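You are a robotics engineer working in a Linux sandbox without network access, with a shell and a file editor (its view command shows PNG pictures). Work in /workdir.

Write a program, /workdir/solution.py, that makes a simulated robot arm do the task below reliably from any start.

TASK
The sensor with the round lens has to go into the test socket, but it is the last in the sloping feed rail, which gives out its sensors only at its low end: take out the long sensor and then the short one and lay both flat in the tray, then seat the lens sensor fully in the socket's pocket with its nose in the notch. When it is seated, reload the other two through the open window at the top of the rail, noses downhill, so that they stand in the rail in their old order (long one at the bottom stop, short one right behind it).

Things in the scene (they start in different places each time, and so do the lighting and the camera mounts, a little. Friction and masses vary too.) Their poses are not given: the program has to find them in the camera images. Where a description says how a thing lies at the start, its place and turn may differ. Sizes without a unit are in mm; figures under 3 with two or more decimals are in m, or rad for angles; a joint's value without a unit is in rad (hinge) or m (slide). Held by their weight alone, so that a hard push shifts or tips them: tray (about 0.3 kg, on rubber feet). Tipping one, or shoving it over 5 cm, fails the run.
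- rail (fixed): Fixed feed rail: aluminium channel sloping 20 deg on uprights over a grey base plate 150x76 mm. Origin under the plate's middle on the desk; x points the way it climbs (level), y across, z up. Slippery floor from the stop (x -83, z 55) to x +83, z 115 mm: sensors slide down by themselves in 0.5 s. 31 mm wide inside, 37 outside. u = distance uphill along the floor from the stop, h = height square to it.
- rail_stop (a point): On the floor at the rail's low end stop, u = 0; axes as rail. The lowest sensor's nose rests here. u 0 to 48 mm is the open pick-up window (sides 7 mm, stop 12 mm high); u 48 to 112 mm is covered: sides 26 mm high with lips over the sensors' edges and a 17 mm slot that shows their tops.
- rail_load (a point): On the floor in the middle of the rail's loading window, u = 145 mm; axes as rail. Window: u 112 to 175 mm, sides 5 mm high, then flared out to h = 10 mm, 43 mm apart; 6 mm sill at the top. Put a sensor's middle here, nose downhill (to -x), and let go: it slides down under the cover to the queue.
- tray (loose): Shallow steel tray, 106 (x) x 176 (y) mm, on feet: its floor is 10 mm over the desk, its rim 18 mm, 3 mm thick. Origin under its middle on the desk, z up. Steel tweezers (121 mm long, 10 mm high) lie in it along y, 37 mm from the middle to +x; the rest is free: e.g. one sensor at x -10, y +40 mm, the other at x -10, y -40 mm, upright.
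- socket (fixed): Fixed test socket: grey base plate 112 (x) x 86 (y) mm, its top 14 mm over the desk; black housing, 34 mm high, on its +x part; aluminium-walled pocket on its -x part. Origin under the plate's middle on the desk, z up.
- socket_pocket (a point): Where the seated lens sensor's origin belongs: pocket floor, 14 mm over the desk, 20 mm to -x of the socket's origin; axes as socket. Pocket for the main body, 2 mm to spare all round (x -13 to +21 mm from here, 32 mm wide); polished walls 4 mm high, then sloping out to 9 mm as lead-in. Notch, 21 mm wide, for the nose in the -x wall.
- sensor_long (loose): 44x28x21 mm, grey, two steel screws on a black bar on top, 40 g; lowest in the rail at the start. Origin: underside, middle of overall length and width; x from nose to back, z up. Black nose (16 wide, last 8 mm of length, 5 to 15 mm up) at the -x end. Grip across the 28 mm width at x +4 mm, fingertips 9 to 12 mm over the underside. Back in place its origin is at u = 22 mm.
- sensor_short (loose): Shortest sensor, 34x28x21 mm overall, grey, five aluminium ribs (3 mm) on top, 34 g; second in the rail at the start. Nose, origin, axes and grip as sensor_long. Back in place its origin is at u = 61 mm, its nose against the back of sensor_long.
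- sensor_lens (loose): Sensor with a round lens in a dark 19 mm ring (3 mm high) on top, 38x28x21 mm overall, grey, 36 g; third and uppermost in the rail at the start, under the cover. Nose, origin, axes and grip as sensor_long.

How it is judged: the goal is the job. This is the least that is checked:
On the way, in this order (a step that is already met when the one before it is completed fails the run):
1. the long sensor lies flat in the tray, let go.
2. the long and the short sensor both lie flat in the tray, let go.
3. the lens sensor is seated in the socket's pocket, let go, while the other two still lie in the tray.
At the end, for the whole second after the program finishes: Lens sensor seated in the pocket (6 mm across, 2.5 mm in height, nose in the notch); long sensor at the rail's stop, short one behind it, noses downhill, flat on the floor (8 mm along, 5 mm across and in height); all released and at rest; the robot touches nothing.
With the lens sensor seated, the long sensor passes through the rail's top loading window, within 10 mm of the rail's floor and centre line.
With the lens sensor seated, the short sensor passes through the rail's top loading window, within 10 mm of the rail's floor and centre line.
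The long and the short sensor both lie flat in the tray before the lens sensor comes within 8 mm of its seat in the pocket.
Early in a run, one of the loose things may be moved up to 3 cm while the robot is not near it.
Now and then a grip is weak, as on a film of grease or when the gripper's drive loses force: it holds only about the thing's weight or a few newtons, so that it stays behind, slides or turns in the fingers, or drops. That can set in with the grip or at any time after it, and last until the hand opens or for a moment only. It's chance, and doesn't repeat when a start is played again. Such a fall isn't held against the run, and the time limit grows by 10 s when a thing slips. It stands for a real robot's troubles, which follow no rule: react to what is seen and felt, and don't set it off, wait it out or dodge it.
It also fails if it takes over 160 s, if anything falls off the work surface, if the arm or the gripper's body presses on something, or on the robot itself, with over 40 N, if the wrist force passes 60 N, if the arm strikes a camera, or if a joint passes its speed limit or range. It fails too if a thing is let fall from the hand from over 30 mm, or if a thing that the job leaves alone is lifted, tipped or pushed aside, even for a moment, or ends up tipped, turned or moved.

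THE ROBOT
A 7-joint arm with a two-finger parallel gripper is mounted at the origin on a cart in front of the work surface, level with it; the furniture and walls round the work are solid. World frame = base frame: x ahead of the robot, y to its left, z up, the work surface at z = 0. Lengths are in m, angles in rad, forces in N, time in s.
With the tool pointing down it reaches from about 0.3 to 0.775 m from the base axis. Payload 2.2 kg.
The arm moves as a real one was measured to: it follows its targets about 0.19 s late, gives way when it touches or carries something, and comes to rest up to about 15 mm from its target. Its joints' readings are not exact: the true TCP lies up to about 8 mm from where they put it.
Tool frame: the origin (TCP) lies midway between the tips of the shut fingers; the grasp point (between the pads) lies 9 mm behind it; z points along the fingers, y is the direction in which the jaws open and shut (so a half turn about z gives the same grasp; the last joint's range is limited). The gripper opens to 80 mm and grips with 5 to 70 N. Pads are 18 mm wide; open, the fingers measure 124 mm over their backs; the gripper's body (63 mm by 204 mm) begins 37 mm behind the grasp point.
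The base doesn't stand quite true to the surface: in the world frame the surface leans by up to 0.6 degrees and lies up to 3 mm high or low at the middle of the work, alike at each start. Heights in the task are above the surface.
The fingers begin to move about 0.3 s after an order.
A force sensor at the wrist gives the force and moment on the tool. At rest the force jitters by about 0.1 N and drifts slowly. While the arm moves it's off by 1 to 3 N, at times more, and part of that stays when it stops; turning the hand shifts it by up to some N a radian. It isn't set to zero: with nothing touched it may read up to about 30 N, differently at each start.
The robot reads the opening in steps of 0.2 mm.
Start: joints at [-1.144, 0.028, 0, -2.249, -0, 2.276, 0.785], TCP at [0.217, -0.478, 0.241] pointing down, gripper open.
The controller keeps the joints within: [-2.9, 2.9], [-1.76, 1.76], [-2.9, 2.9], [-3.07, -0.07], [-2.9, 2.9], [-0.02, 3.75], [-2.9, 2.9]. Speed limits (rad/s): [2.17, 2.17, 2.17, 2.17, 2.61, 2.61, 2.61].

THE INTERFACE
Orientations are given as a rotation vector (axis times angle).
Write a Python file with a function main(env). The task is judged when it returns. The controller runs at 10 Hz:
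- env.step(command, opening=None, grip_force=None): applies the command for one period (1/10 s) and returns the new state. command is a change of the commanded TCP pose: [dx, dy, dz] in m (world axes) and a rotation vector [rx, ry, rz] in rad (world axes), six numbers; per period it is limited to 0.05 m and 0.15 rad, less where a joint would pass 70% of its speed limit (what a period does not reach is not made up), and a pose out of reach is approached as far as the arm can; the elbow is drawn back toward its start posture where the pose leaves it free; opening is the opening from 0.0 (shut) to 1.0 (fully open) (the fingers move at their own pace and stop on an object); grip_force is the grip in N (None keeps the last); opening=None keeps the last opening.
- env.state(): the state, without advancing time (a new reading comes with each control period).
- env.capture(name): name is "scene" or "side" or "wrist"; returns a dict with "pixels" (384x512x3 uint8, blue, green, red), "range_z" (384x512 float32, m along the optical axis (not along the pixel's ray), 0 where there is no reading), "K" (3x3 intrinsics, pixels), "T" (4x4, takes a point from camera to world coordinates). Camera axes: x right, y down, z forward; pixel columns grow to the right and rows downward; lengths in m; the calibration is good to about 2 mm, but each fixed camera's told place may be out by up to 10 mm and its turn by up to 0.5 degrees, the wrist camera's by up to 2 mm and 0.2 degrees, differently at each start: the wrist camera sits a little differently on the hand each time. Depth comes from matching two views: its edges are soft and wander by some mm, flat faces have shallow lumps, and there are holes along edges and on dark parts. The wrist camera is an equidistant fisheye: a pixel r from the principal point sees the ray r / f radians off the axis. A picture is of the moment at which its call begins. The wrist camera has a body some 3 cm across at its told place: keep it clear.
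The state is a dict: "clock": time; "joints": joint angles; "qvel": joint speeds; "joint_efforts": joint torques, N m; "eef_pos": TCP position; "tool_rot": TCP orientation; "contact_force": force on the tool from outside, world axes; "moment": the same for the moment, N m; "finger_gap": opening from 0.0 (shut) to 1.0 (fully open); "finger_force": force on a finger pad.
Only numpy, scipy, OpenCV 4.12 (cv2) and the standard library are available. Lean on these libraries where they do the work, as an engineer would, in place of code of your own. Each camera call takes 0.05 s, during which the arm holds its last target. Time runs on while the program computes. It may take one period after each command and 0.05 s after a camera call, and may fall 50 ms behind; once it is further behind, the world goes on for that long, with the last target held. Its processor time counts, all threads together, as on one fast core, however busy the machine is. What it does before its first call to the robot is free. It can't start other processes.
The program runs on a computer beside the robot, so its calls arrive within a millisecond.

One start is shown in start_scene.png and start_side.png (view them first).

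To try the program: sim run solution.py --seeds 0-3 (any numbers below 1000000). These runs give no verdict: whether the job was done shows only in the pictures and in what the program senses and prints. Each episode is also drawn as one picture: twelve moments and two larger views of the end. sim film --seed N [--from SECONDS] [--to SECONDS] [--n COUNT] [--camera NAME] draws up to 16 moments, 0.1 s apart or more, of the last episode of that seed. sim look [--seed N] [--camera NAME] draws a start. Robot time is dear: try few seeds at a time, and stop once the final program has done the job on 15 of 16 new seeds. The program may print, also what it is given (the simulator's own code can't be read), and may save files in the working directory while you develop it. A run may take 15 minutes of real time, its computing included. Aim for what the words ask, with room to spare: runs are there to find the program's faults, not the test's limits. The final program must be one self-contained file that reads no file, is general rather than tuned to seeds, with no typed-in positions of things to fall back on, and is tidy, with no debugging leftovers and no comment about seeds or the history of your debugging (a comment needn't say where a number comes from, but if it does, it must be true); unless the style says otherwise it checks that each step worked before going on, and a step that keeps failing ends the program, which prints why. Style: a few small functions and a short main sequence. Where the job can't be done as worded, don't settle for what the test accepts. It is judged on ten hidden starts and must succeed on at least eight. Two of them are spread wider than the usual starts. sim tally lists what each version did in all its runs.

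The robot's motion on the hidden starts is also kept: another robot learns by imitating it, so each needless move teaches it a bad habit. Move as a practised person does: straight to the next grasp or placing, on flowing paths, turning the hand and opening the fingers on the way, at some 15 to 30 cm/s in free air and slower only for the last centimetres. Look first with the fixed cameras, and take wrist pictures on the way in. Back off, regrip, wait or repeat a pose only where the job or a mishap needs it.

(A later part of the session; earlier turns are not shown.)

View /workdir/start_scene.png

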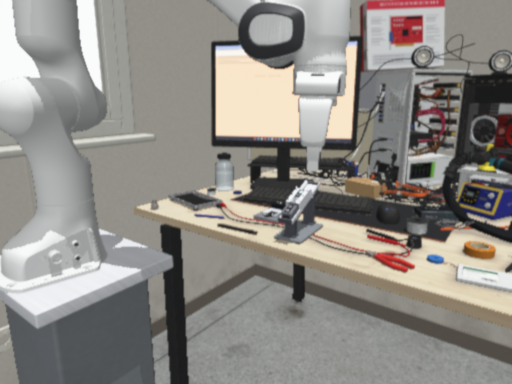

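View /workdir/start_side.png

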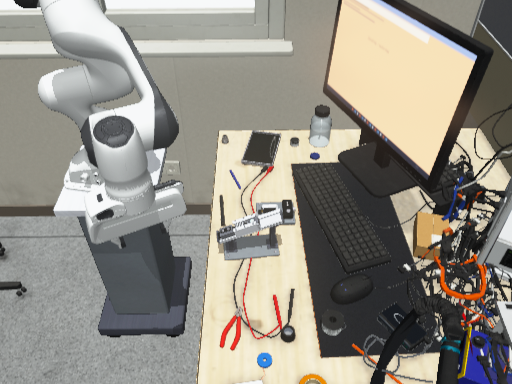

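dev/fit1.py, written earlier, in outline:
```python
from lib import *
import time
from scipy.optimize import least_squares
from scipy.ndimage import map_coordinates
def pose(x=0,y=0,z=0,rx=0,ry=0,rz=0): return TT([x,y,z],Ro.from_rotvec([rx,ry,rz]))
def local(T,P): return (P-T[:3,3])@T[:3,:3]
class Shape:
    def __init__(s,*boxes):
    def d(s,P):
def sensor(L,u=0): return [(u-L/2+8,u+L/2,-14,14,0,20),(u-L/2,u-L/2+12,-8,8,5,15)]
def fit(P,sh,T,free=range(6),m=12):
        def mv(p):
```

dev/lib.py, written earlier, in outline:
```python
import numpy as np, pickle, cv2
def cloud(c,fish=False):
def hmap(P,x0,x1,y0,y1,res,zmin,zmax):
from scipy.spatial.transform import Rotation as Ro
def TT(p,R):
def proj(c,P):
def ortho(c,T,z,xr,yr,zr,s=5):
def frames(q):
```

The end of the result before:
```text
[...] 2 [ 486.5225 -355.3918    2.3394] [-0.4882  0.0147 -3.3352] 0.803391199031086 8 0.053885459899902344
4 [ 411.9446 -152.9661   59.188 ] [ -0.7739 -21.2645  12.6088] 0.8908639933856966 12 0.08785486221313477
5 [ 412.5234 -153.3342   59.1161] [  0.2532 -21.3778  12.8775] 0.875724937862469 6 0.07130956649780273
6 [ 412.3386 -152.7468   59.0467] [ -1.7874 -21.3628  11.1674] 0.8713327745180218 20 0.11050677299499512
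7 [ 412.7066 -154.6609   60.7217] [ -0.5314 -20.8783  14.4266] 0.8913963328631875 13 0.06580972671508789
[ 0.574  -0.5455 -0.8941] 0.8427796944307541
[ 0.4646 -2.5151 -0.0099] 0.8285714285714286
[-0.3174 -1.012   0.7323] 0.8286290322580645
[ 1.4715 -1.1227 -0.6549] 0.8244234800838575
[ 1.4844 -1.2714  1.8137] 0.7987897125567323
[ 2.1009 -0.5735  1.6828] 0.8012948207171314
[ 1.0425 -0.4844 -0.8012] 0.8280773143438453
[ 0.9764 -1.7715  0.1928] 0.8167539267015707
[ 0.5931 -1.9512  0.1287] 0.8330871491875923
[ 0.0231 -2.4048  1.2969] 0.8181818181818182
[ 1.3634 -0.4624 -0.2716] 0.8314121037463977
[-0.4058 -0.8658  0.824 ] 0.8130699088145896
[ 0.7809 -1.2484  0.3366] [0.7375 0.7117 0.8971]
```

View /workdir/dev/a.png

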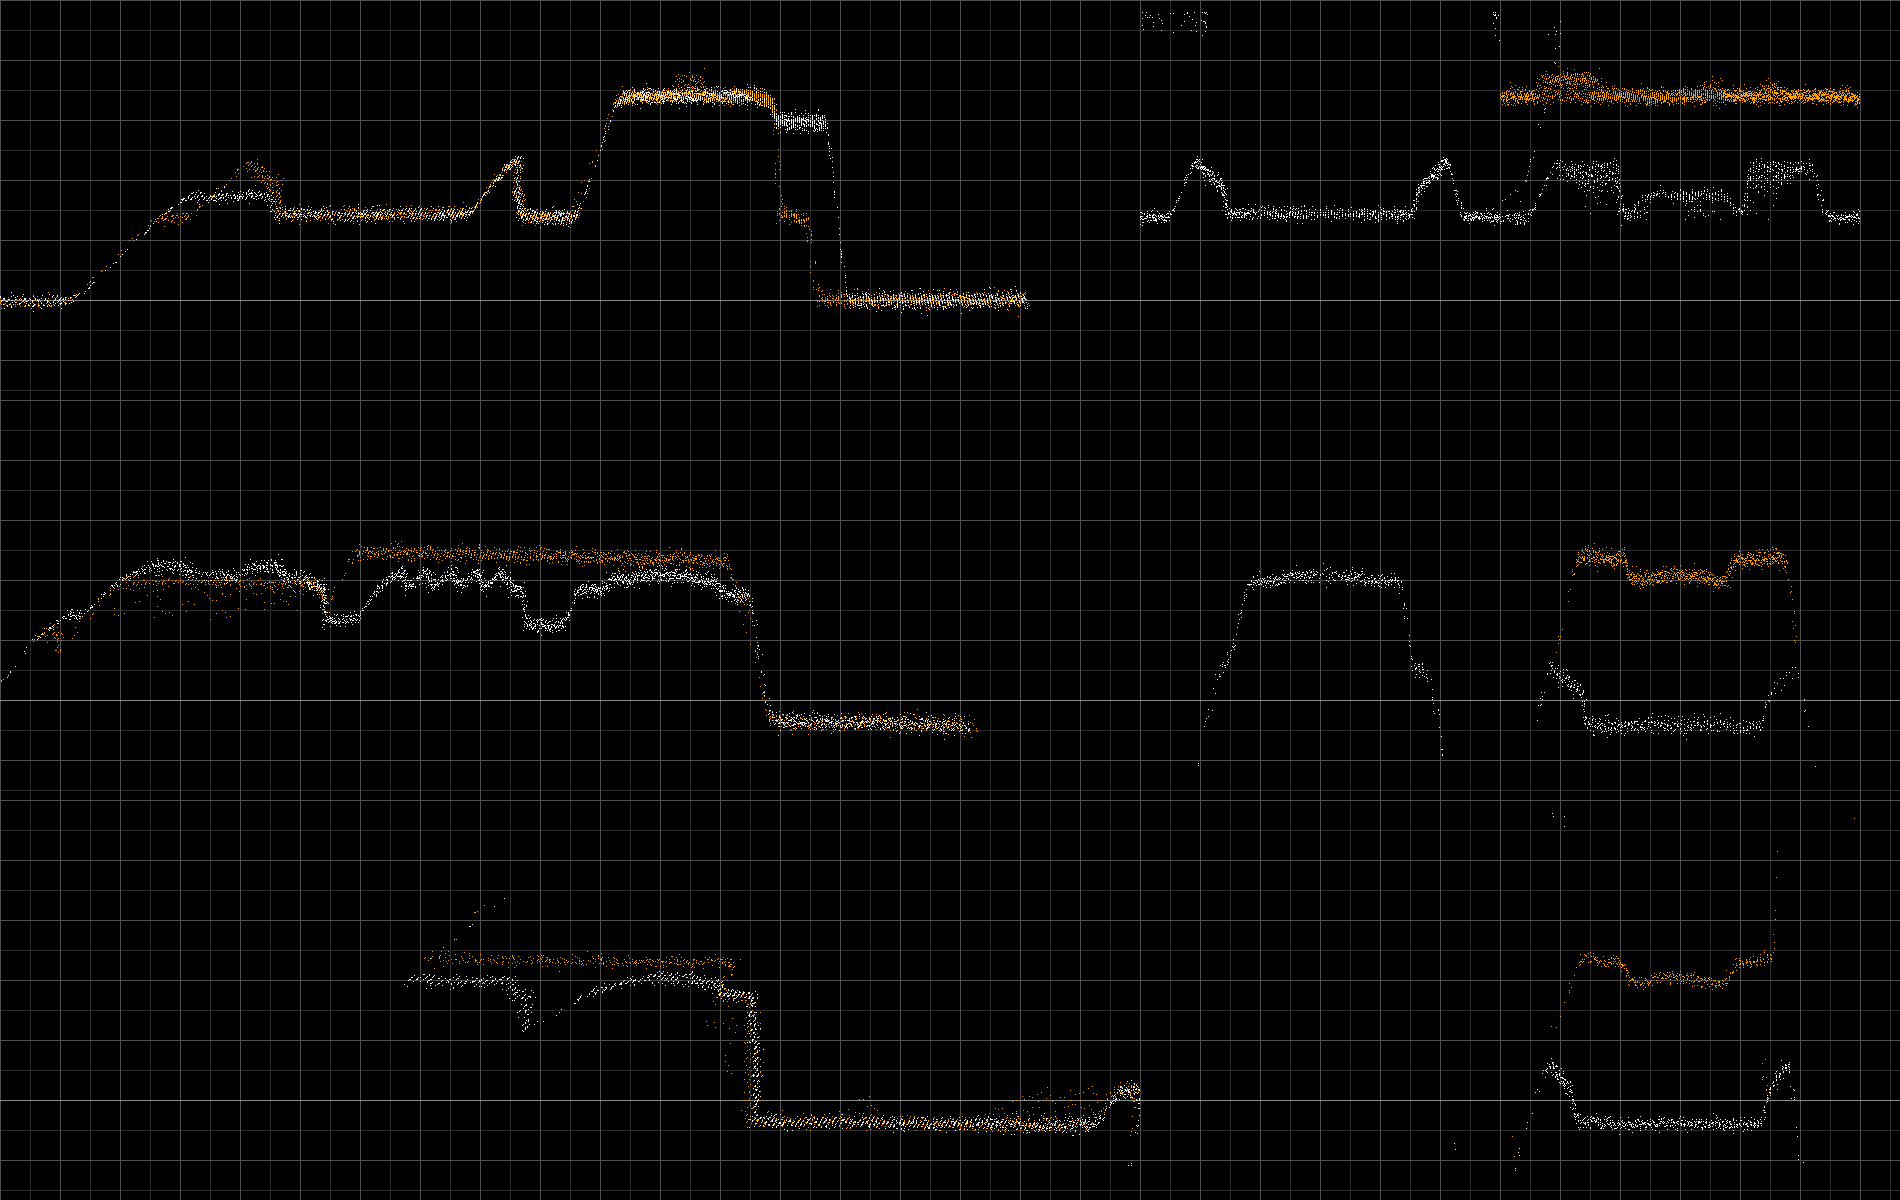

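```bash
cd /workdir; cat > dev/fit2.py <<'E'
from fit1 import *
def sensor(L,u=0): return [(u-L/2+8,u+L/2,-14,14,0,21),(u-L/2+12,u+L/2-4,-8,8,0,23),(u-L/2,u-L/2+12,-8,8,0,15)]
RB=[(-4,178,-18.5,18.5,-15,0),(-4,0,-18.5,18.5,-9,12),(0,48,15.5,18.5,-9,7),(48,112,8.5,18.5,-9,27),(112,178,15.5,20,-9,6),(112,178,19,22.5,-9,9.5),(175,179,-18,18,-9,6)]
RAIL=Shape(*RB,*sensor(44,22),*sensor(34,61),*sensor(38,97))
SOCK=Shape((-70,70,-60,60,-20,0),(-56,56,-43,43,-20,14),(22,49,-33,33,0,34),(-39,7,17.5,22.5,0,22),(2.5,6.5,-22,22,0,22),(-39.5,-34.5,10.5,22,0,22),(-49,-35,-8,8,0,17))
def pts(c,mode):
    P,ok=cloud(c,True);P[~ok]=np.nan
    r=np.linalg.norm(P-c['T'][:3,3],axis=-1);g=np.hypot(*np.gradient(r))/r*c['K'][0,0]
    lap=abs(cv2.Laplacian(cv2.blur(np.nan_to_num(r),(3,3)),-1,ksize=3))*1000
    rnd=np.random.default_rng(0).random(r.shape)
    return P[[ok,g<3,ok&((g>1.3)|(rnd<0.15)),ok&(g<6)&((g>1.3)|(rnd<0.15))][mode]]
def fit(P,sh,T,free=range(6),m=12,N=3000,scs=(4,4,3,3,2,2,2,2,2,2,2,2,2,2,2,2)):
    free=list(free)
    Q=local(T,P);P=P[(abs(Q*1000-(sh.lo+sh.hi)/2*[1,0,1])<(sh.hi-sh.lo)/[2,1,2]-20+m).all(1)];P=P[::len(P)//N+1]
    for sc in scs:
        Q=local(T,P);d=sh.d(Q);n=np.stack([sh.d(Q+e)-sh.d(Q-e) for e in np.eye(3)*0.0005],1)
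        w=1/(1+(d/sc)**2);A=np.c_[n,np.cross(Q*1000,n)]*w[:,None]
        x=np.linalg.lstsq(A,d*w,rcond=None)[0]*1.5;T=T@pose(*x[:3]/1000,*x[3:])
    return T,(abs(d)<1.5).mean(),abs(x[:3]).max()
log,pics=pickle.load(open('dev/fly.pkl','rb'));ims=[]
for mode in range(4):
  print(mode)
  for i in (0,1,2,4,5,6,7):
    P=pts(pics[i],mode);t=time.time()
    sh,T=(SOCK,pose(.49,-.350,0,rz=-.2)) if i<4 else (RAIL,pose(.5,-.136,0,rz=.35)@pose(-.083,0,.055,ry=-np.radians(20)))
    T,q,n=fit(P,sh,T);print(i,(T[:3,3]*1000).round(1),Ro.from_matrix(T[:3,:3]).as_euler('xyz',True).round(2),round(q,2),round(n,3),round(time.time()-t,3))
E
OMP_NUM_THREADS=1 python3 dev/fit2.py
```

```text
0
0 [ 486.5 -356.5    2.4] [-0.45 -0.01 -6.26] 0.67 0.079 0.071
1 [ 487.  -355.6    2.4] [-0.46  0.01 -5.08] 0.69 0.061 0.06
2 [ 487.1 -355.2    2.3] [-0.47 -0.03 -4.97] 0.68 0.1 0.052
4 [ 411.9 -152.8   57.9] [  0.18 -20.14  12.09] 0.94 0.0 0.042
5 [ 412.3 -152.8   58. ] [  0.21 -20.18  12.26] 0.93 0.0 0.042
6 [ 412.5 -152.6   57.9] [ -0.19 -20.13  12.23] 0.92 0.001 0.042
7 [ 412.8 -151.6   57.9] [ -0.06 -20.5   12.38] 0.94 0.003 0.037
1
0 [ 487.9 -355.3    2.4] [-0.51  0.   -5.52] 0.68 0.007 0.059
1 [ 489.  -355.     2.3] [-0.52 -0.06 -5.46] 0.68 0.08 0.055
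2 [ 489.3 -356.     2.3] [-0.45 -0.05 -7.1 ] 0.68 0.104 0.05
4 [ 412.1 -153.4   58. ] [ -0.08 -20.13  12.34] 0.95 0.034 0.038
5 [ 412.3 -152.7   57.9] [  0.01 -20.19  12.19] 0.95 0.0 0.036
6 [ 412.6 -152.7   58. ] [  0.01 -20.15  12.32] 0.95 0.005 0.039
7 [ 412.9 -151.7   57.9] [ -0.13 -20.52  12.43] 0.97 0.0 0.035
2
0 [ 486.1 -356.8    2.5] [-0.57  0.05 -5.15] 0.68 0.004 0.059
1 [ 486.6 -355.4    2.4] [-0.54  0.01 -4.51] 0.7 0.006 0.052
2 [ 486.9 -355.     2.4] [-0.48  0.05 -4.63] 0.7 0.026 0.047
4 [ 412.  -152.9   57.9] [ -0.07 -20.15  12.11] 0.92 0.0 0.032
5 [ 412.5 -153.    58. ] [ -0.02 -20.2   12.45] 0.93 0.0 0.037
6 [ 412.4 -152.7   57.9] [ -0.03 -20.12  12.37] 0.92 0.0 0.038
7 [ 412.9 -151.9   58. ] [ -0.1  -20.49  12.53] 0.94 0.0 0.032
3
0 [ 486.4 -356.4    2.5] [-0.54  0.08 -5.05] 0.69 0.011 0.054
1 [ 487.2 -355.4    2.4] [-0.48  0.   -4.49] 0.7 0.121 0.049
2 [ 487.5 -355.4    2.4] [-0.46 -0.07 -6.55] 0.7 0.17 0.056
4 [ 412.  -153.1   57.9] [ -0.03 -20.17  12.23] 0.96 0.001 0.03
5 [ 412.3 -153.    57.9] [  0.   -20.16  12.46] 0.95 0.0 0.035
6 [ 412.3 -152.6   57.9] [ -0.12 -20.11  12.25] 0.95 0.002 0.03
7 [ 412.8 -151.4   57.9] [  0.12 -20.52  12.35] 0.96 0.0 0.029
```

```bash
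cd /workdir; cat > solution.py <<'E'
"""Unload a feed rail, seat its last sensor in the test socket and reload the other two.

Lengths are in mm; poses are 4x4 matrices. The side camera finds the fixtures roughly, and
box models fitted to wrist depth pictures place everything exactly on the way in.
"""
from collections import deque

import cv2
import numpy as np
from numpy.linalg import inv, lstsq, norm, pinv
from scipy.ndimage import map_coordinates
from scipy.spatial.transform import Rotation

DT = 0.1
FAST, NEAR, SLOW = 280, 130, 50          # mm/s
ACCEL, BRAKE = 800, 350                  # mm/s^2
LEVER = np.array([1, 1, 1, 280, 280, 280])  # makes turns comparable with shifts
METRES = np.array([0.001, 0.001, 0.001, 1, 1, 1])
STICTION = np.array([4, 9, 4, 10, 9, 14, 13]) / 1000  # rad by which each joint stops short
LINKS = [(0, 333, 0), (0, 0, -1), (0, 316, 1), (82.5, 0, 1), (-82.5, 384, -1), (0, 0, 1), (88, 0, 1)]
OPEN, GRIP_FORCE = 46, 30
LENGTH = {"long": 44, "short": 34, "lens": 38}


class Mishap(Exception):
    """A step did not work."""


# ---------------------------------------------------------------- geometry

def pose(x=0, y=0, z=0, rx=0, ry=0, rz=0):
    T = np.eye(4)
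    T[:3, :3], T[:3, 3] = Rotation.from_rotvec([rx, ry, rz]).as_matrix(), (x, y, z)
    return T


def local(T, points):
    return (points - T[:3, 3]) @ T[:3, :3]


def offset(a, b):
    """Shift and turn, in world axes, from pose b to pose a."""
    return np.r_[a[:3, 3] - b[:3, 3], Rotation.from_matrix(a[:3, :3] @ b[:3, :3].T).as_rotvec()]


def moved(T, by):
    out = pose(0, 0, 0, *by[3:]) @ T
    out[:3, 3] = T[:3, 3] + by[:3]
    return out


class Shape:
    """Union of boxes (x0, x1, y0, y1, z0, z1), mirrored in y, kept as a signed distance grid."""

    def __init__(self, *boxes, ground=-np.inf):
        boxes = np.reshape(boxes, (-1, 3, 2))
        self.low, self.high = boxes.min((0, 2)), boxes.max((0, 2))
        grid = np.ogrid[tuple(map(slice, self.low - 20, self.high + 21))]
        self.field = grid[2] - ground
        for box in boxes:
            x, y, z = (abs(g - span.mean()) - np.ptp(span) / 2 for g, span in zip(grid, box))
            outside = np.sqrt(x.clip(0) ** 2 + y.clip(0) ** 2 + z.clip(0) ** 2)
            self.field = np.minimum(self.field, outside + np.maximum(np.maximum(x, y), z).clip(None, 0))

    def distance(self, points):
        index = np.c_[points[:, 0], abs(points[:, 1]), points[:, 2]] - self.low + 20
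        return map_coordinates(self.field, index.T, order=1, mode="nearest")

    def within(self, points, margin):
        return ((points > self.low - margin) & (points < self.high + margin)).all(1)


def sensor_boxes(name, x=0):
    nose, back = x - LENGTH[name] / 2, x + LENGTH[name] / 2
    return [(nose + 8, back, -14, 14, 0, 21), (nose + 12, back - 4, -8, 8, 0, 23), (nose, back, -8, 8, 5, 15)]


def rail_shape(*queue):
    """The channel, in the frame of its floor at the stop, with these sensors queued in it."""
    boxes = [(-4, 179, -18.5, 18.5, -15, 0), (-4, 0, 0, 18.5, -9, 12), (0, 48, 15.5, 18.5, -9, 7),
             (48, 112, 8.5, 18.5, 15, 27), (48, 112, 15.5, 18.5, -9, 27), (112, 179, 15.5, 20, -9, 6),
             (112, 179, 19, 22.5, -9, 9.5), (175, 179, -22.5, 22.5, -9, 6)]
    for i, name in enumerate(queue):
        boxes += sensor_boxes(name, place_in_queue(name, queue[:i]))
    return Shape(*boxes)


def place_in_queue(name, ahead):
    return sum(LENGTH[other] for other in ahead) + LENGTH[name] / 2


SENSOR = {name: Shape(*sensor_boxes(name)) for name in LENGTH}
RAIL = {queue: rail_shape(*queue) for queue in
        [("long", "short", "lens"), ("short", "lens"), ("lens",), (), ("long",), ("long", "short")]}
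TRAY = Shape((-53, 53, -88, 88, -5, 10), (50, 53, -88, 88, 0, 18), (-53, 53, 85, 88, 0, 18), ground=0)
SOCKET = Shape((-56, 56, -43, 43, -5, 14), (22, 49, -33, 33, 0, 34), (-49, -35, -8, 8, 0, 17),
               (-39, 7, 16, 22, 0, 20), (1, 7, -22, 22, 0, 20), (-39, -33, 10.5, 22, 0, 20),
               (-40, 7, 19, 23, 0, 22.5), (4, 7, -22, 22, 0, 22.5), (-40, -36, 10.5, 22, 0, 22.5), ground=0)
PADS = Shape((-9, 9.5, -48, -40, -17.7, 0), (-9, 9.5, 40, 48, -17.7, 0))
RAIL_FLOOR = pose(-83, 0, 55, ry=-np.radians(20))
POCKET = pose(-20, 0, 14)
GRIP = pose(4, 0, 11.5, rx=np.pi)  # the tool in the frame of a gripped sensor


# ---------------------------------------------------------------- seeing

def cloud(shot, fisheye=False):
    """World point of every pixel; NaN where there is no reading."""
    K, T = shot["K"], shot["T"]
    rays = (np.dstack(np.mgrid[:384, :512][::-1]) - K[:2, 2]).astype(np.float32) / np.float32(K[0, 0])
    if fisheye:
        angle = norm(rays, axis=2, keepdims=True) + 1e-9
        rays *= np.tan(angle) / angle
    depth = np.where(shot["range_z"] > 0, shot["range_z"], np.nan)[..., None]
    return cv2.transform(np.dstack([rays * depth, depth]), T[:3] * 1000)


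def fit(points, shape, T, margin=12, free=(1, 1, 1, 1, 1, 1)):
    """Refine a shape's pose by robust Gauss-Newton steps; raises if the points don't bear it out."""
    points = points[shape.within(local(T, points), margin)]
    points = points[::len(points) // 2500 + 1]
    for scale in np.geomspace(6, 1.5, 16):
        p = local(T, points)
        miss = shape.distance(p)
        normal = np.stack([shape.distance(p + e) - shape.distance(p - e) for e in np.eye(3) / 2], 1)
        weight = 1 / (1 + (miss / scale) ** 2)
        step = lstsq(np.c_[normal, np.cross(p, normal)] * free * weight[:, None], miss * weight, rcond=None)[0]
        T = T @ pose(*1.5 * step)
    good = abs(miss) < 2
    return T, good.sum() / max(len(good), 100)


def footprints(x, y):
    """Per fixture, patches of its plan view as (mask, height, range of brightness over the desk's)."""
    def box(half_x, half_y, mid_x=0, mid_y=0):
        return (abs(x - mid_x) < half_x) & (abs(y - mid_y) < half_y)

    def desk_round(a, b):
        return [(box(a + 18, b + 18) & side, 0, (0.8, 9)) for side in (x > a + 3, x < -a - 3, abs(y) > b + 3)]

    return {"rail": [(box(20, 16, mid), h, (0, 9)) for mid, h in ((-68, 78), (-28, 100), (2, 110), (58, 110))]
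            + [(box(75, 38), 8, (0, 0.8)), desk_round(57, 38)[2]],
            "socket": [(box(14, 30, 32), 31, (0, 0.5)), (box(36, 43, -20), 15, (0.3, 9)),
                       (box(56, 43) & ~box(56, 30, 10), 14, (0, 0.85))] + desk_round(56, 43),
            "tray": [(box(50, 43, 0, mid), 13, (0, 0.5)) for mid in (-43, 43)] + desk_round(53, 88)}


def plan_view(shot, grid):
    """Returns view(z): height over the desk and relative brightness seen toward each grid cell at height z."""
    points, red = cloud(shot), shot["pixels"][..., 2]
    terms = np.dstack([points[..., :2], np.ones(red.shape)])
    near = (abs(points[..., 2]) < 25) & (points[..., :2] > grid[0, 0]).all(2) & (points[..., :2] < grid[-1, -1]).all(2)
    desk = near = near & (red > np.median(red[near]))
    for band in (8, 5, 4, 4):
        plane = lstsq(terms[desk], points[desk, 2], rcond=None)[0]
        height = points[..., 2] - terms @ plane
        desk = near & (abs(height) < band)
    image = np.dstack([height, red / np.median(red[desk])]).astype(np.float32)

    def view(z):
        rays = local(shot["T"], np.dstack([grid, grid @ plane[:2] + plane[2] + z]) / 1000) @ shot["K"].T
        pixel = (rays[..., :2] / rays[..., 2:]).astype(np.float32)
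        return cv2.split(cv2.remap(image, pixel, None, cv2.INTER_NEAREST, borderValue=(1000, 0)))
    return view


def survey(shot, cell=5):
    """Rough poses of rail, socket and tray, by matching their footprints to a fixed camera's picture."""
    grid = np.dstack(np.mgrid[250:750:cell, -700:700:cell])
    view = plan_view(shot, grid)

    def evidence(z, shade):
        height, bright = view(z)
        match = np.nan_to_num(np.exp(-0.5 * ((height - z) / (7 + z / 20)) ** 2), nan=0.6)
        match *= (bright >= shade[0]) & (bright < shade[1])
        match[(z == 0) & ~(height > -15)] = 0.7          # past the desk's edge
        match[(height > z + 35) & (height < 150)] = 0.3  # hidden by the rail
        return match

    height, bright = view(0)
    desk = cv2.erode(((abs(height) < 8) & (bright > 0.8)).astype(np.uint8), np.ones((3, 3)))
    vacant = cv2.fillConvexPoly(desk, cv2.convexHull(cv2.findNonZero(desk)), 1) > 0
    x, y = np.mgrid[-130:131:cell, -130:131:cell]
    yaws = np.radians(np.arange(-60, 61, 6))
    turned = [footprints(x * np.cos(a) + y * np.sin(a), y * np.cos(a) - x * np.sin(a)) for a in yaws]
    found = {}
    for name in turned[0]:
        maps = [evidence(z, shade) for _, z, shade in turned[0][name]]
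        score = vacant * np.array([np.prod([cv2.filter2D(m, -1, part[0] / part[0].sum()) for m, part
                                            in zip(maps, plan[name])], 0) for plan in turned])
        k, i, j = np.unravel_index(score.argmax(), score.shape)
        if score.max() < 0.45 ** len(maps):
            raise Mishap(f"the {name} is not in sight")
        found[name] = pose(*grid[i, j], rz=yaws[k])
        vacant &= norm(grid - grid[i, j], axis=2) > 90
    return found


# ---------------------------------------------------------------- moving

def jacobian(joints, tip):
    T, columns = np.eye(4), []
    for (a, d, twist), q in zip(LINKS, joints):
        T = T @ pose(a, rx=twist * np.pi / 2) @ pose(z=d, rz=q)
        columns.append(np.r_[np.cross(T[:3, 2], tip - T[:3, 3]), T[:3, 2]])
    return np.transpose(columns)


class Arm:
    """Leads the tool along a smooth planned path, making up for joint friction and sag."""

    def __init__(self, env):
        self.env, self.opening, self.holding = env, OPEN, False
        self.read(env.state())
        self.plan = self.sent = self.tcp
        self.trail = deque([self.tcp] * 3, 3)  # the arm runs about two periods behind the plan
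        self.velocity, self.trim, self.camera_error = np.zeros(6), np.zeros(6), np.zeros(3)
        self.camera_error = fit(self.look()[1], PADS, pose(), 3, (1, 1, 1, 0, 0, 0))[0][:3, 3]

    def read(self, state):
        self.state, self.gap = state, state["finger_gap"] * 80
        self.tcp = pose(*state["eef_pos"] * 1000, *state["tool_rot"])

    def look(self):
        """Wrist depth points, thinned on flat faces, in the world frame and in the tool frame."""
        shot = self.env.capture("wrist")
        camera = shot["T"].copy()
        camera[:3, 3] *= 1000
        if not hasattr(self, "mount"):
            self.mount = inv(camera) @ self.tcp
        tool = camera @ self.mount
        points = cloud(shot, fisheye=True)
        reach = norm(points - camera[:3, 3].astype(np.float32), axis=2)
        slope = np.hypot(*np.gradient(reach)) / reach * shot["K"][0, 0]
        keep = slope > 1.3
        keep[::2, ::3] = True
        points = points[keep & (slope < 6) & (reach < 400)] - tool[:3, :3] @ self.camera_error
        return points, local(tool, points)

    def step(self, velocity=np.zeros(6), trim=True):
        if trim:
            self.trim += offset(self.trail[0], self.tcp) * np.interp(
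                norm(offset(self.plan, self.trail[0]) * LEVER), [5, 30], [0.25, 0.05])
        self.velocity, self.plan = velocity, moved(self.plan, velocity * DT)
        self.trail.append(self.plan)
        J, qvel = jacobian(self.state["joints"], self.tcp[:3, 3]), self.state["qvel"]
        to_go = pinv(J) @ (offset(self.plan, self.tcp) - J @ qvel * 2 * DT) + qvel * 2 * DT
        target = moved(self.plan, J @ (STICTION * np.tanh(to_go / 0.003)) + self.trim)
        self.read(self.env.step(offset(target, self.sent) * METRES, self.opening / 80, GRIP_FORCE))
        self.sent = target
        if self.holding and self.gap < 18:
            raise Mishap("it slipped out of the fingers")

    def head_for(self, goal, speed, beyond=0):
        """One period toward the goal, slow enough to stop `beyond` it; returns the distance left."""
        way = offset(goal, self.plan)
        left = norm(way * LEVER) + 1e-9
        speed = min(speed, np.sqrt(2 * BRAKE * (left + beyond) + (BRAKE * DT) ** 2) - BRAKE * DT)
        change = way / left * speed - self.velocity
        self.step(self.velocity + change / max(1, norm(change * LEVER) / (ACCEL * DT)))
        return norm(offset(goal, self.plan) * LEVER)

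    def pass_by(self, goal, speed, radius):
        while self.head_for(goal, speed, radius) > radius:
            pass

    def land(self, goal):
        """Creep to the goal; stop early if the fingers or their load press on something."""
        free = self.state["contact_force"]
        for _ in range(25):
            self.head_for(goal, SLOW)
            if (free - self.state["contact_force"]) @ goal[:3, 2] > 4:
                self.plan = self.tcp
                return
            if norm(offset(goal, self.tcp)[:3]) < 1:
                return

    def fingers(self, opening):
        """Order the fingers and stand until they have let go or pressed home."""
        self.opening, self.holding = opening, False
        for i in range(15):
            before = self.gap
            self.step(trim=opening == 0 and i < 4)
            if abs(self.gap - opening) < 8 or (i > 3 and abs(self.gap - before) < 0.5):
                return


# ---------------------------------------------------------------- the job

def travel(arm, rail, goal):
    """Fly to just short of the goal, on a taut arc over the rail where it is in the way."""
    share = np.linspace(0.1, 1, 19)
    while norm(offset(goal, arm.plan) * LEVER) > 25:
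        here = arm.plan[:3, 3]
        x, y, _ = local(rail @ inv(RAIL_FLOOR), here + np.outer(share, goal[:3, 3] - here)).T
        safe = np.interp(x, [-200, -100, -10, 120, 220], [30, 125, 165, 165, 30]) - (abs(y) - 70).clip(0)
        aim = goal.copy()
        aim[2, 3] = max(goal[2, 3], here[2] + ((safe - here[2]) / share).max())
        arm.head_for(aim, FAST, 25)


def main(env):
    try:
        at = survey(env.capture("side"))
        arm = Arm(env)
        print("cam", arm.camera_error.round(1))
        at["rail"] = at["rail"] @ RAIL_FLOOR
        queue = ["long", "short", "lens"]
        side = np.sign(local(at["tray"], at["rail"][:3, 3])[1])
        spot = {"long": pose(-12, -45 * side, 10), "short": pose(-12, 20 * side, 10)}

        def locate(name, points):
            old = at[name]
            at[name], q = fit(points, {"rail": RAIL[tuple(queue)], "tray": TRAY, "socket": SOCKET}[name], at[name])
            print(round(arm.state["clock"], 1), name, (offset(at[name], old) * [1, 1, 1, 57, 57, 57]).round(1), round(q, 2))

        def show(tag, a, b):
            print("   ", tag, (offset(inv(b) @ a, pose()) * [1, 1, 1, 57, 57, 57]).round(1))

        def transfer(name, source, start, target, end):
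            travel(arm, at["rail"], at[source] @ start @ pose(z=75) @ GRIP)
            points, _ = arm.look()
            locate(source, points)
            S, q = fit(points, SENSOR[name], at[source] @ start, np.array([3, 3, -4]) * 0 + 1)
            show(f"seen {q:.2f}", S, at[source] @ start)
            S = at[source] @ start
            arm.pass_by(S @ pose(z=18) @ GRIP, NEAR, 8)
            arm.land(S @ GRIP)
            show("landed", arm.tcp @ inv(GRIP), S)
            arm.fingers(0)
            show(f"gripped {arm.gap:.1f} {arm.state['finger_force']:.1f}", arm.tcp @ inv(GRIP), S)
            arm.holding = True
            arm.pass_by(S @ pose(-2, z=45) @ GRIP, NEAR, 15)
            if source == "rail":
                queue.remove(name)
            travel(arm, at["rail"], at[target] @ end @ pose(z=75) @ GRIP)
            points, near = arm.look()
            locate(target, points[near[:, 2] > 25])
            held, q = fit(near[abs(near[:, 1]) < 11], SENSOR[name], inv(GRIP), 8, (1, 0, 1, 0, 1, 0))
            show(f"held {q:.2f}", held, inv(GRIP))
            S = at[target] @ end
            arm.pass_by(S @ pose(z=18) @ inv(held), NEAR, 8)
            arm.land(S @ pose(z=-0.5) @ inv(held))
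            show("placed", arm.tcp @ held, S)
            arm.fingers(OPEN)
            arm.pass_by(S @ pose(z=45) @ GRIP, FAST, 15)
            if target == "rail":
                queue.append(name)
                arm.pass_by(S @ pose(-25, z=85, ry=0.3) @ GRIP, FAST, 15)
            arm.look()

        for name in ("long", "short"):
            transfer(name, "rail", pose(LENGTH[name] / 2), "tray", spot[name])
        transfer("lens", "rail", pose(19), "socket", POCKET)
        for name in ("long", "short"):
            transfer(name, "tray", spot[name], "rail", pose(145))
    except Mishap as why:
        print("Stopped:", why)
E
cat > dev/run.py <<'E'
import sys, pickle, os, time, traceback
sys.path.insert(0,'/workdir')
import numpy as np
np.set_printoptions(suppress=True,linewidth=150)
import solution
class Spy:
    def __init__(s,env): s.e=env;s.log=[];s.pics=[]
    def state(s): return s.e.state()
    def step(s,c,o=None,g=None):
        st=s.e.step(c,o,g);a=sys._getframe(1).f_locals['self'];s.log.append((np.array(c),o,st,a.plan,a.trim.copy()));return st
    def capture(s,n):
        c=s.e.capture(n);s.pics.append(dict(c,name=n,k=len(s.log)));return c
def main(env):
    s=Spy(env)
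    try: solution.main(s)
    except Exception: traceback.print_exc(file=sys.stdout)
    i=0
    while os.path.exists(f'/workdir/dev/r{i}.pkl'): i+=1
    pickle.dump((s.log,s.pics),open(f'/workdir/dev/r{i}.pkl','wb'));print('log',i)
E
cat > dev/t1.py <<'E'
import sys;sys.path.insert(0,'/workdir')
from solution import *
import pickle,time
cv2.setNumThreads(1)
for i in range(12):
    d=pickle.load(open(f'dev/s{i}.pkl','rb'));t=time.process_time();f=survey(d['side'])
    print(i,[(k,*T[:2,3].astype(int).tolist(),round(np.degrees(np.arctan2(T[1,0],T[0,0])))) for k,T in f.items()],round(time.process_time()-t,2))
E
OMP_NUM_THREADS=1 python3 dev/t1.py && sim run dev/run.py --seeds 1
```

```text
0 [('rail', 460, -335, -12), ('socket', 475, -175, 6), ('tray', 450, -5, -12)] 0.85
1 [('rail', 500, -135, 18), ('socket', 485, -355, -6), ('tray', 470, 140, 0)] 0.86
2 [('rail', 495, 130, -24), ('socket', 470, -90, -18), ('tray', 490, -300, -6)] 0.87
3 [('rail', 480, -245, 6), ('socket', 490, -450, -18), ('tray', 475, 120, 0)] 0.85
4 [('rail', 510, 130, -6), ('socket', 500, -170, -12), ('tray', 500, -340, 0)] 0.86
5 [('rail', 425, -395, 0), ('socket', 500, 105, -18), ('tray', 415, -75, -6)] 0.88
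6 [('rail', 500, -400, 0), ('socket', 505, 135, -6), ('tray', 525, -210, 6)] 0.86
7 [('rail', 495, -305, 0), ('socket', 470, -130, 6), ('tray', 465, 145, 0)] 0.87
8 [('rail', 500, 155, 18), ('socket', 475, -435, -6), ('tray', 480, -145, 0)] 0.87
9 [('rail', 440, -335, -6), ('socket', 495, -105, 12), ('tray', 410, 120, 0)] 0.87
10 [('rail', 505, -340, 12), ('socket', 495, -100, 12), ('tray', 495, 95, -12)] 0.87
11 [('rail', 530, 135, -18), ('socket', 525, -475, -18), ('tray', 510, -185, 0)] 0.87
seed 1: ran (46.78 s, 0.82 s of it while the program computed)
  peaks (forces smoothed over 0.04 s; joint_speed as a share of its limit): {'wrist_N': 11.47, 'joint_speed': 0.71}
  printed:
    cam [ 0.  -2.3 -0.2]
    3.1 rail [-8.1  5.5  2.5 -0.  -0.2 -5.9] 0.98
        seen 0.95 [-0.1 -0.3  0.1 -0.5  0.2  0. ]
        landed [ 0.1 -1.   0.3 -0.1 -0.  -0. ]
        gripped 27.5 30.0 [-0.  -0.8  0.2 -0.1 -0.   0. ]
    8.8 tray [ 2.3 -2.5  6.2  0.4 -0.6 -0. ] 0.9
        held 1.00 [ 0.3 -0.  -0.3  0.  -0.   0. ]
        placed [ 0.4  0.2 -1.  -0.1  0.2  0.1]
    12.4 rail [ 0.7  1.2  0.7  0.4 -0.1  0.4] 0.98
        seen 0.96 [-0.1  0.   0.1  1.9 -0.2 -0.6]
        landed [ 0.4 -0.1 -0.1 -0.1 -0.2 -0.3]
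        gripped 27.5 30.0 [-0.  -0.2  0.5 -0.  -0.1  0.3]
    17.2 tray [ 1.  -0.5 -0.   0.   0.1  0.5] 0.84
        held 0.99 [-1.1  0.  -0.4 -0.   1.  -0. ]
        placed [ 0.7  0.3 -1.1 -0.   0.1  0. ]
    20.7 rail [-0.2 -0.4  0.  -0.4 -0.  -0.1] 0.98
        seen 0.98 [ 0.  -0.1  0.1  1.5 -0.4  0.5]
        landed [ 0.4  0.8 -0.4  0.1 -0.2 -0.2]
        gripped 27.5 30.0 [-0.3 -0.2  0.5 -0.1 -0.   0.3]
    25.4 socket [ 0.9 -3.3  2.9 -0.3  0.   1. ] 0.94
        held 0.99 [-0.3 -0.  -0.5 -0.   0.2  0. ]
        placed [-0.5 -0.8 -0.8  0.1  0.2 -0.2]
    29.7 tray [-0.2 -0.  -0.1 -0.1  0.1 -0.3] 0.78
        seen 0.98 [ 1.  -0.3 -1.2 -1.3 -1.2  0.5]
        landed [ 0.6  0.2 -0.2 -0.   0.1  0. ]
        gripped 27.7 30.0 [ 0.3  0.1 -2.1 -0.3  0.   0.1]
    33.4 rail [ 0.7  2.1  0.4  0.4 -0.  -0.3] 0.98
        held 1.00 [-0.4  0.   0.9 -0.  -0.7 -0. ]
        placed [ 0.9 -0.1 -0.4  0.  -0.1  0. ]
    38.6 tray [-0.  -0.7 -0.3 -0.1 -0.   0.3] 0.84
        seen 0.96 [ 1.3 -0.6 -1.  -2.1 -3.4  1.5]
        landed [ 0.8  0.2  0.6  0.   0.1 -0. ]
        gripped 27.7 30.0 [ 0.3  0.  -2.1 -0.2  0.1  0.1]
    42.1 rail [ 0.1 -0.4 -0.5  0.3 -0.2  0.3] 0.98
        held 0.99 [ 0.7  0.   1.3 -0.   0.3 -0. ]
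        placed [ 0.9 -0.1 -0.1  0.1 -0.3 -0.1]
    log 0
seed 1 drawn, picture: /workdir/pics/film_14_1.png
1 run
```

View /workdir/pics/film_14_1.png

```bash
cd /workdir; python3 -c "import matplotlib" ; cat > dev/plot.py <<'E'
from lib import *
import sys
log,pics=pickle.load(open(f'dev/r{sys.argv[1]}.pkl','rb'))
t=np.array([l[2]['clock'] for l in log]);g=lambda k:np.array([l[2][k] for l in log])
t0,t1=(float(sys.argv[2]),float(sys.argv[3])) if len(sys.argv)>2 else (0,t[-1])
p=g('eef_pos')*1000;pl=np.array([l[3][:3,3] for l in log]);e=p-np.r_[pl[:1],pl[:1],pl[:-2]]
rows=[('z,speed,gap',np.c_[p[:,2],np.linalg.norm(np.gradient(p,t,axis=0),axis=1),g('finger_gap')*80,g('finger_force')],0,350),('err',e,-15,15),('trim',np.array([l[4][:3] for l in log]),-10,10),('force',g('contact_force')-g('contact_force')[0],-15,15),('qvel',g('qvel'),-2,2),('q',g('joints'),-3.2,3.8)]
C=[(0,0,255),(0,160,0),(255,0,0),(0,160,200),(200,0,200),(180,180,0),(0,0,0)];out=[]
for n,Y,a,b in rows:
    im=np.full((200,1900,3),255,np.uint8);im[0]=0;im[100]=200
    for s in range(int(t0),int(t1)+1):
        x=int((s-t0)/(t1-t0)*1899);im[:,x]=220;cv2.putText(im,str(s),(x,195),0,.35,(0,0,0))
    for y,c in zip(Y.T,C): cv2.polylines(im,[np.c_[(t-t0)/(t1-t0)*1899,(b-y)/(b-a)*200].astype(np.int32)],False,c,1,16)
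    cv2.putText(im,f'{n} {a}..{b}',(5,15),0,.5,(0,0,0));out.append(im)
cv2.imwrite('dev/a.png',np.vstack(out))
ims=[cv2.putText(cv2.resize(c['pixels'],(384,288)),f"{i} {t[min(c['k'],len(t)-1)]:.1f}",(5,20),0,.6,(0,255,0),2) for i,c in enumerate(pics) if t0<=t[min(c['k'],len(t)-1)]<=t1][:30]
ims+=[ims[0]*0]*(-len(ims)%5);cv2.imwrite('dev/b.png',np.vstack([np.hstack(ims[i:i+5]) for i in range(0,len(ims),5)]))
E
python3 dev/plot.py 0
```

View /workdir/dev/a.png

View /workdir/dev/b.png

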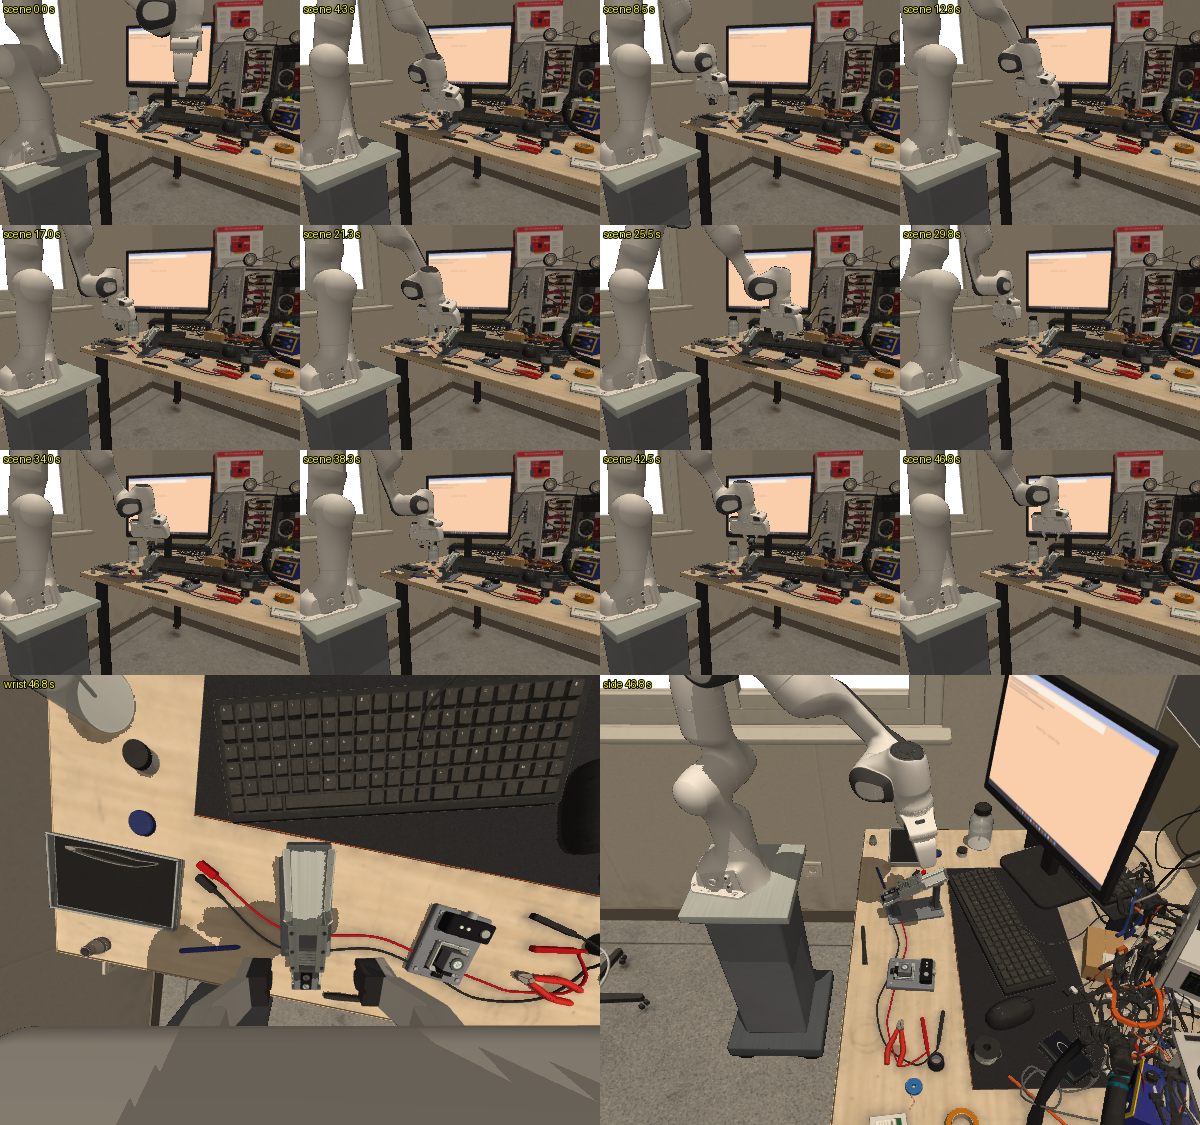

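```text
Traceback (most recent call last):
  File "<string>", line 1, in <module>
    import matplotlib
ModuleNotFoundError: No module named 'matplotlib'
```

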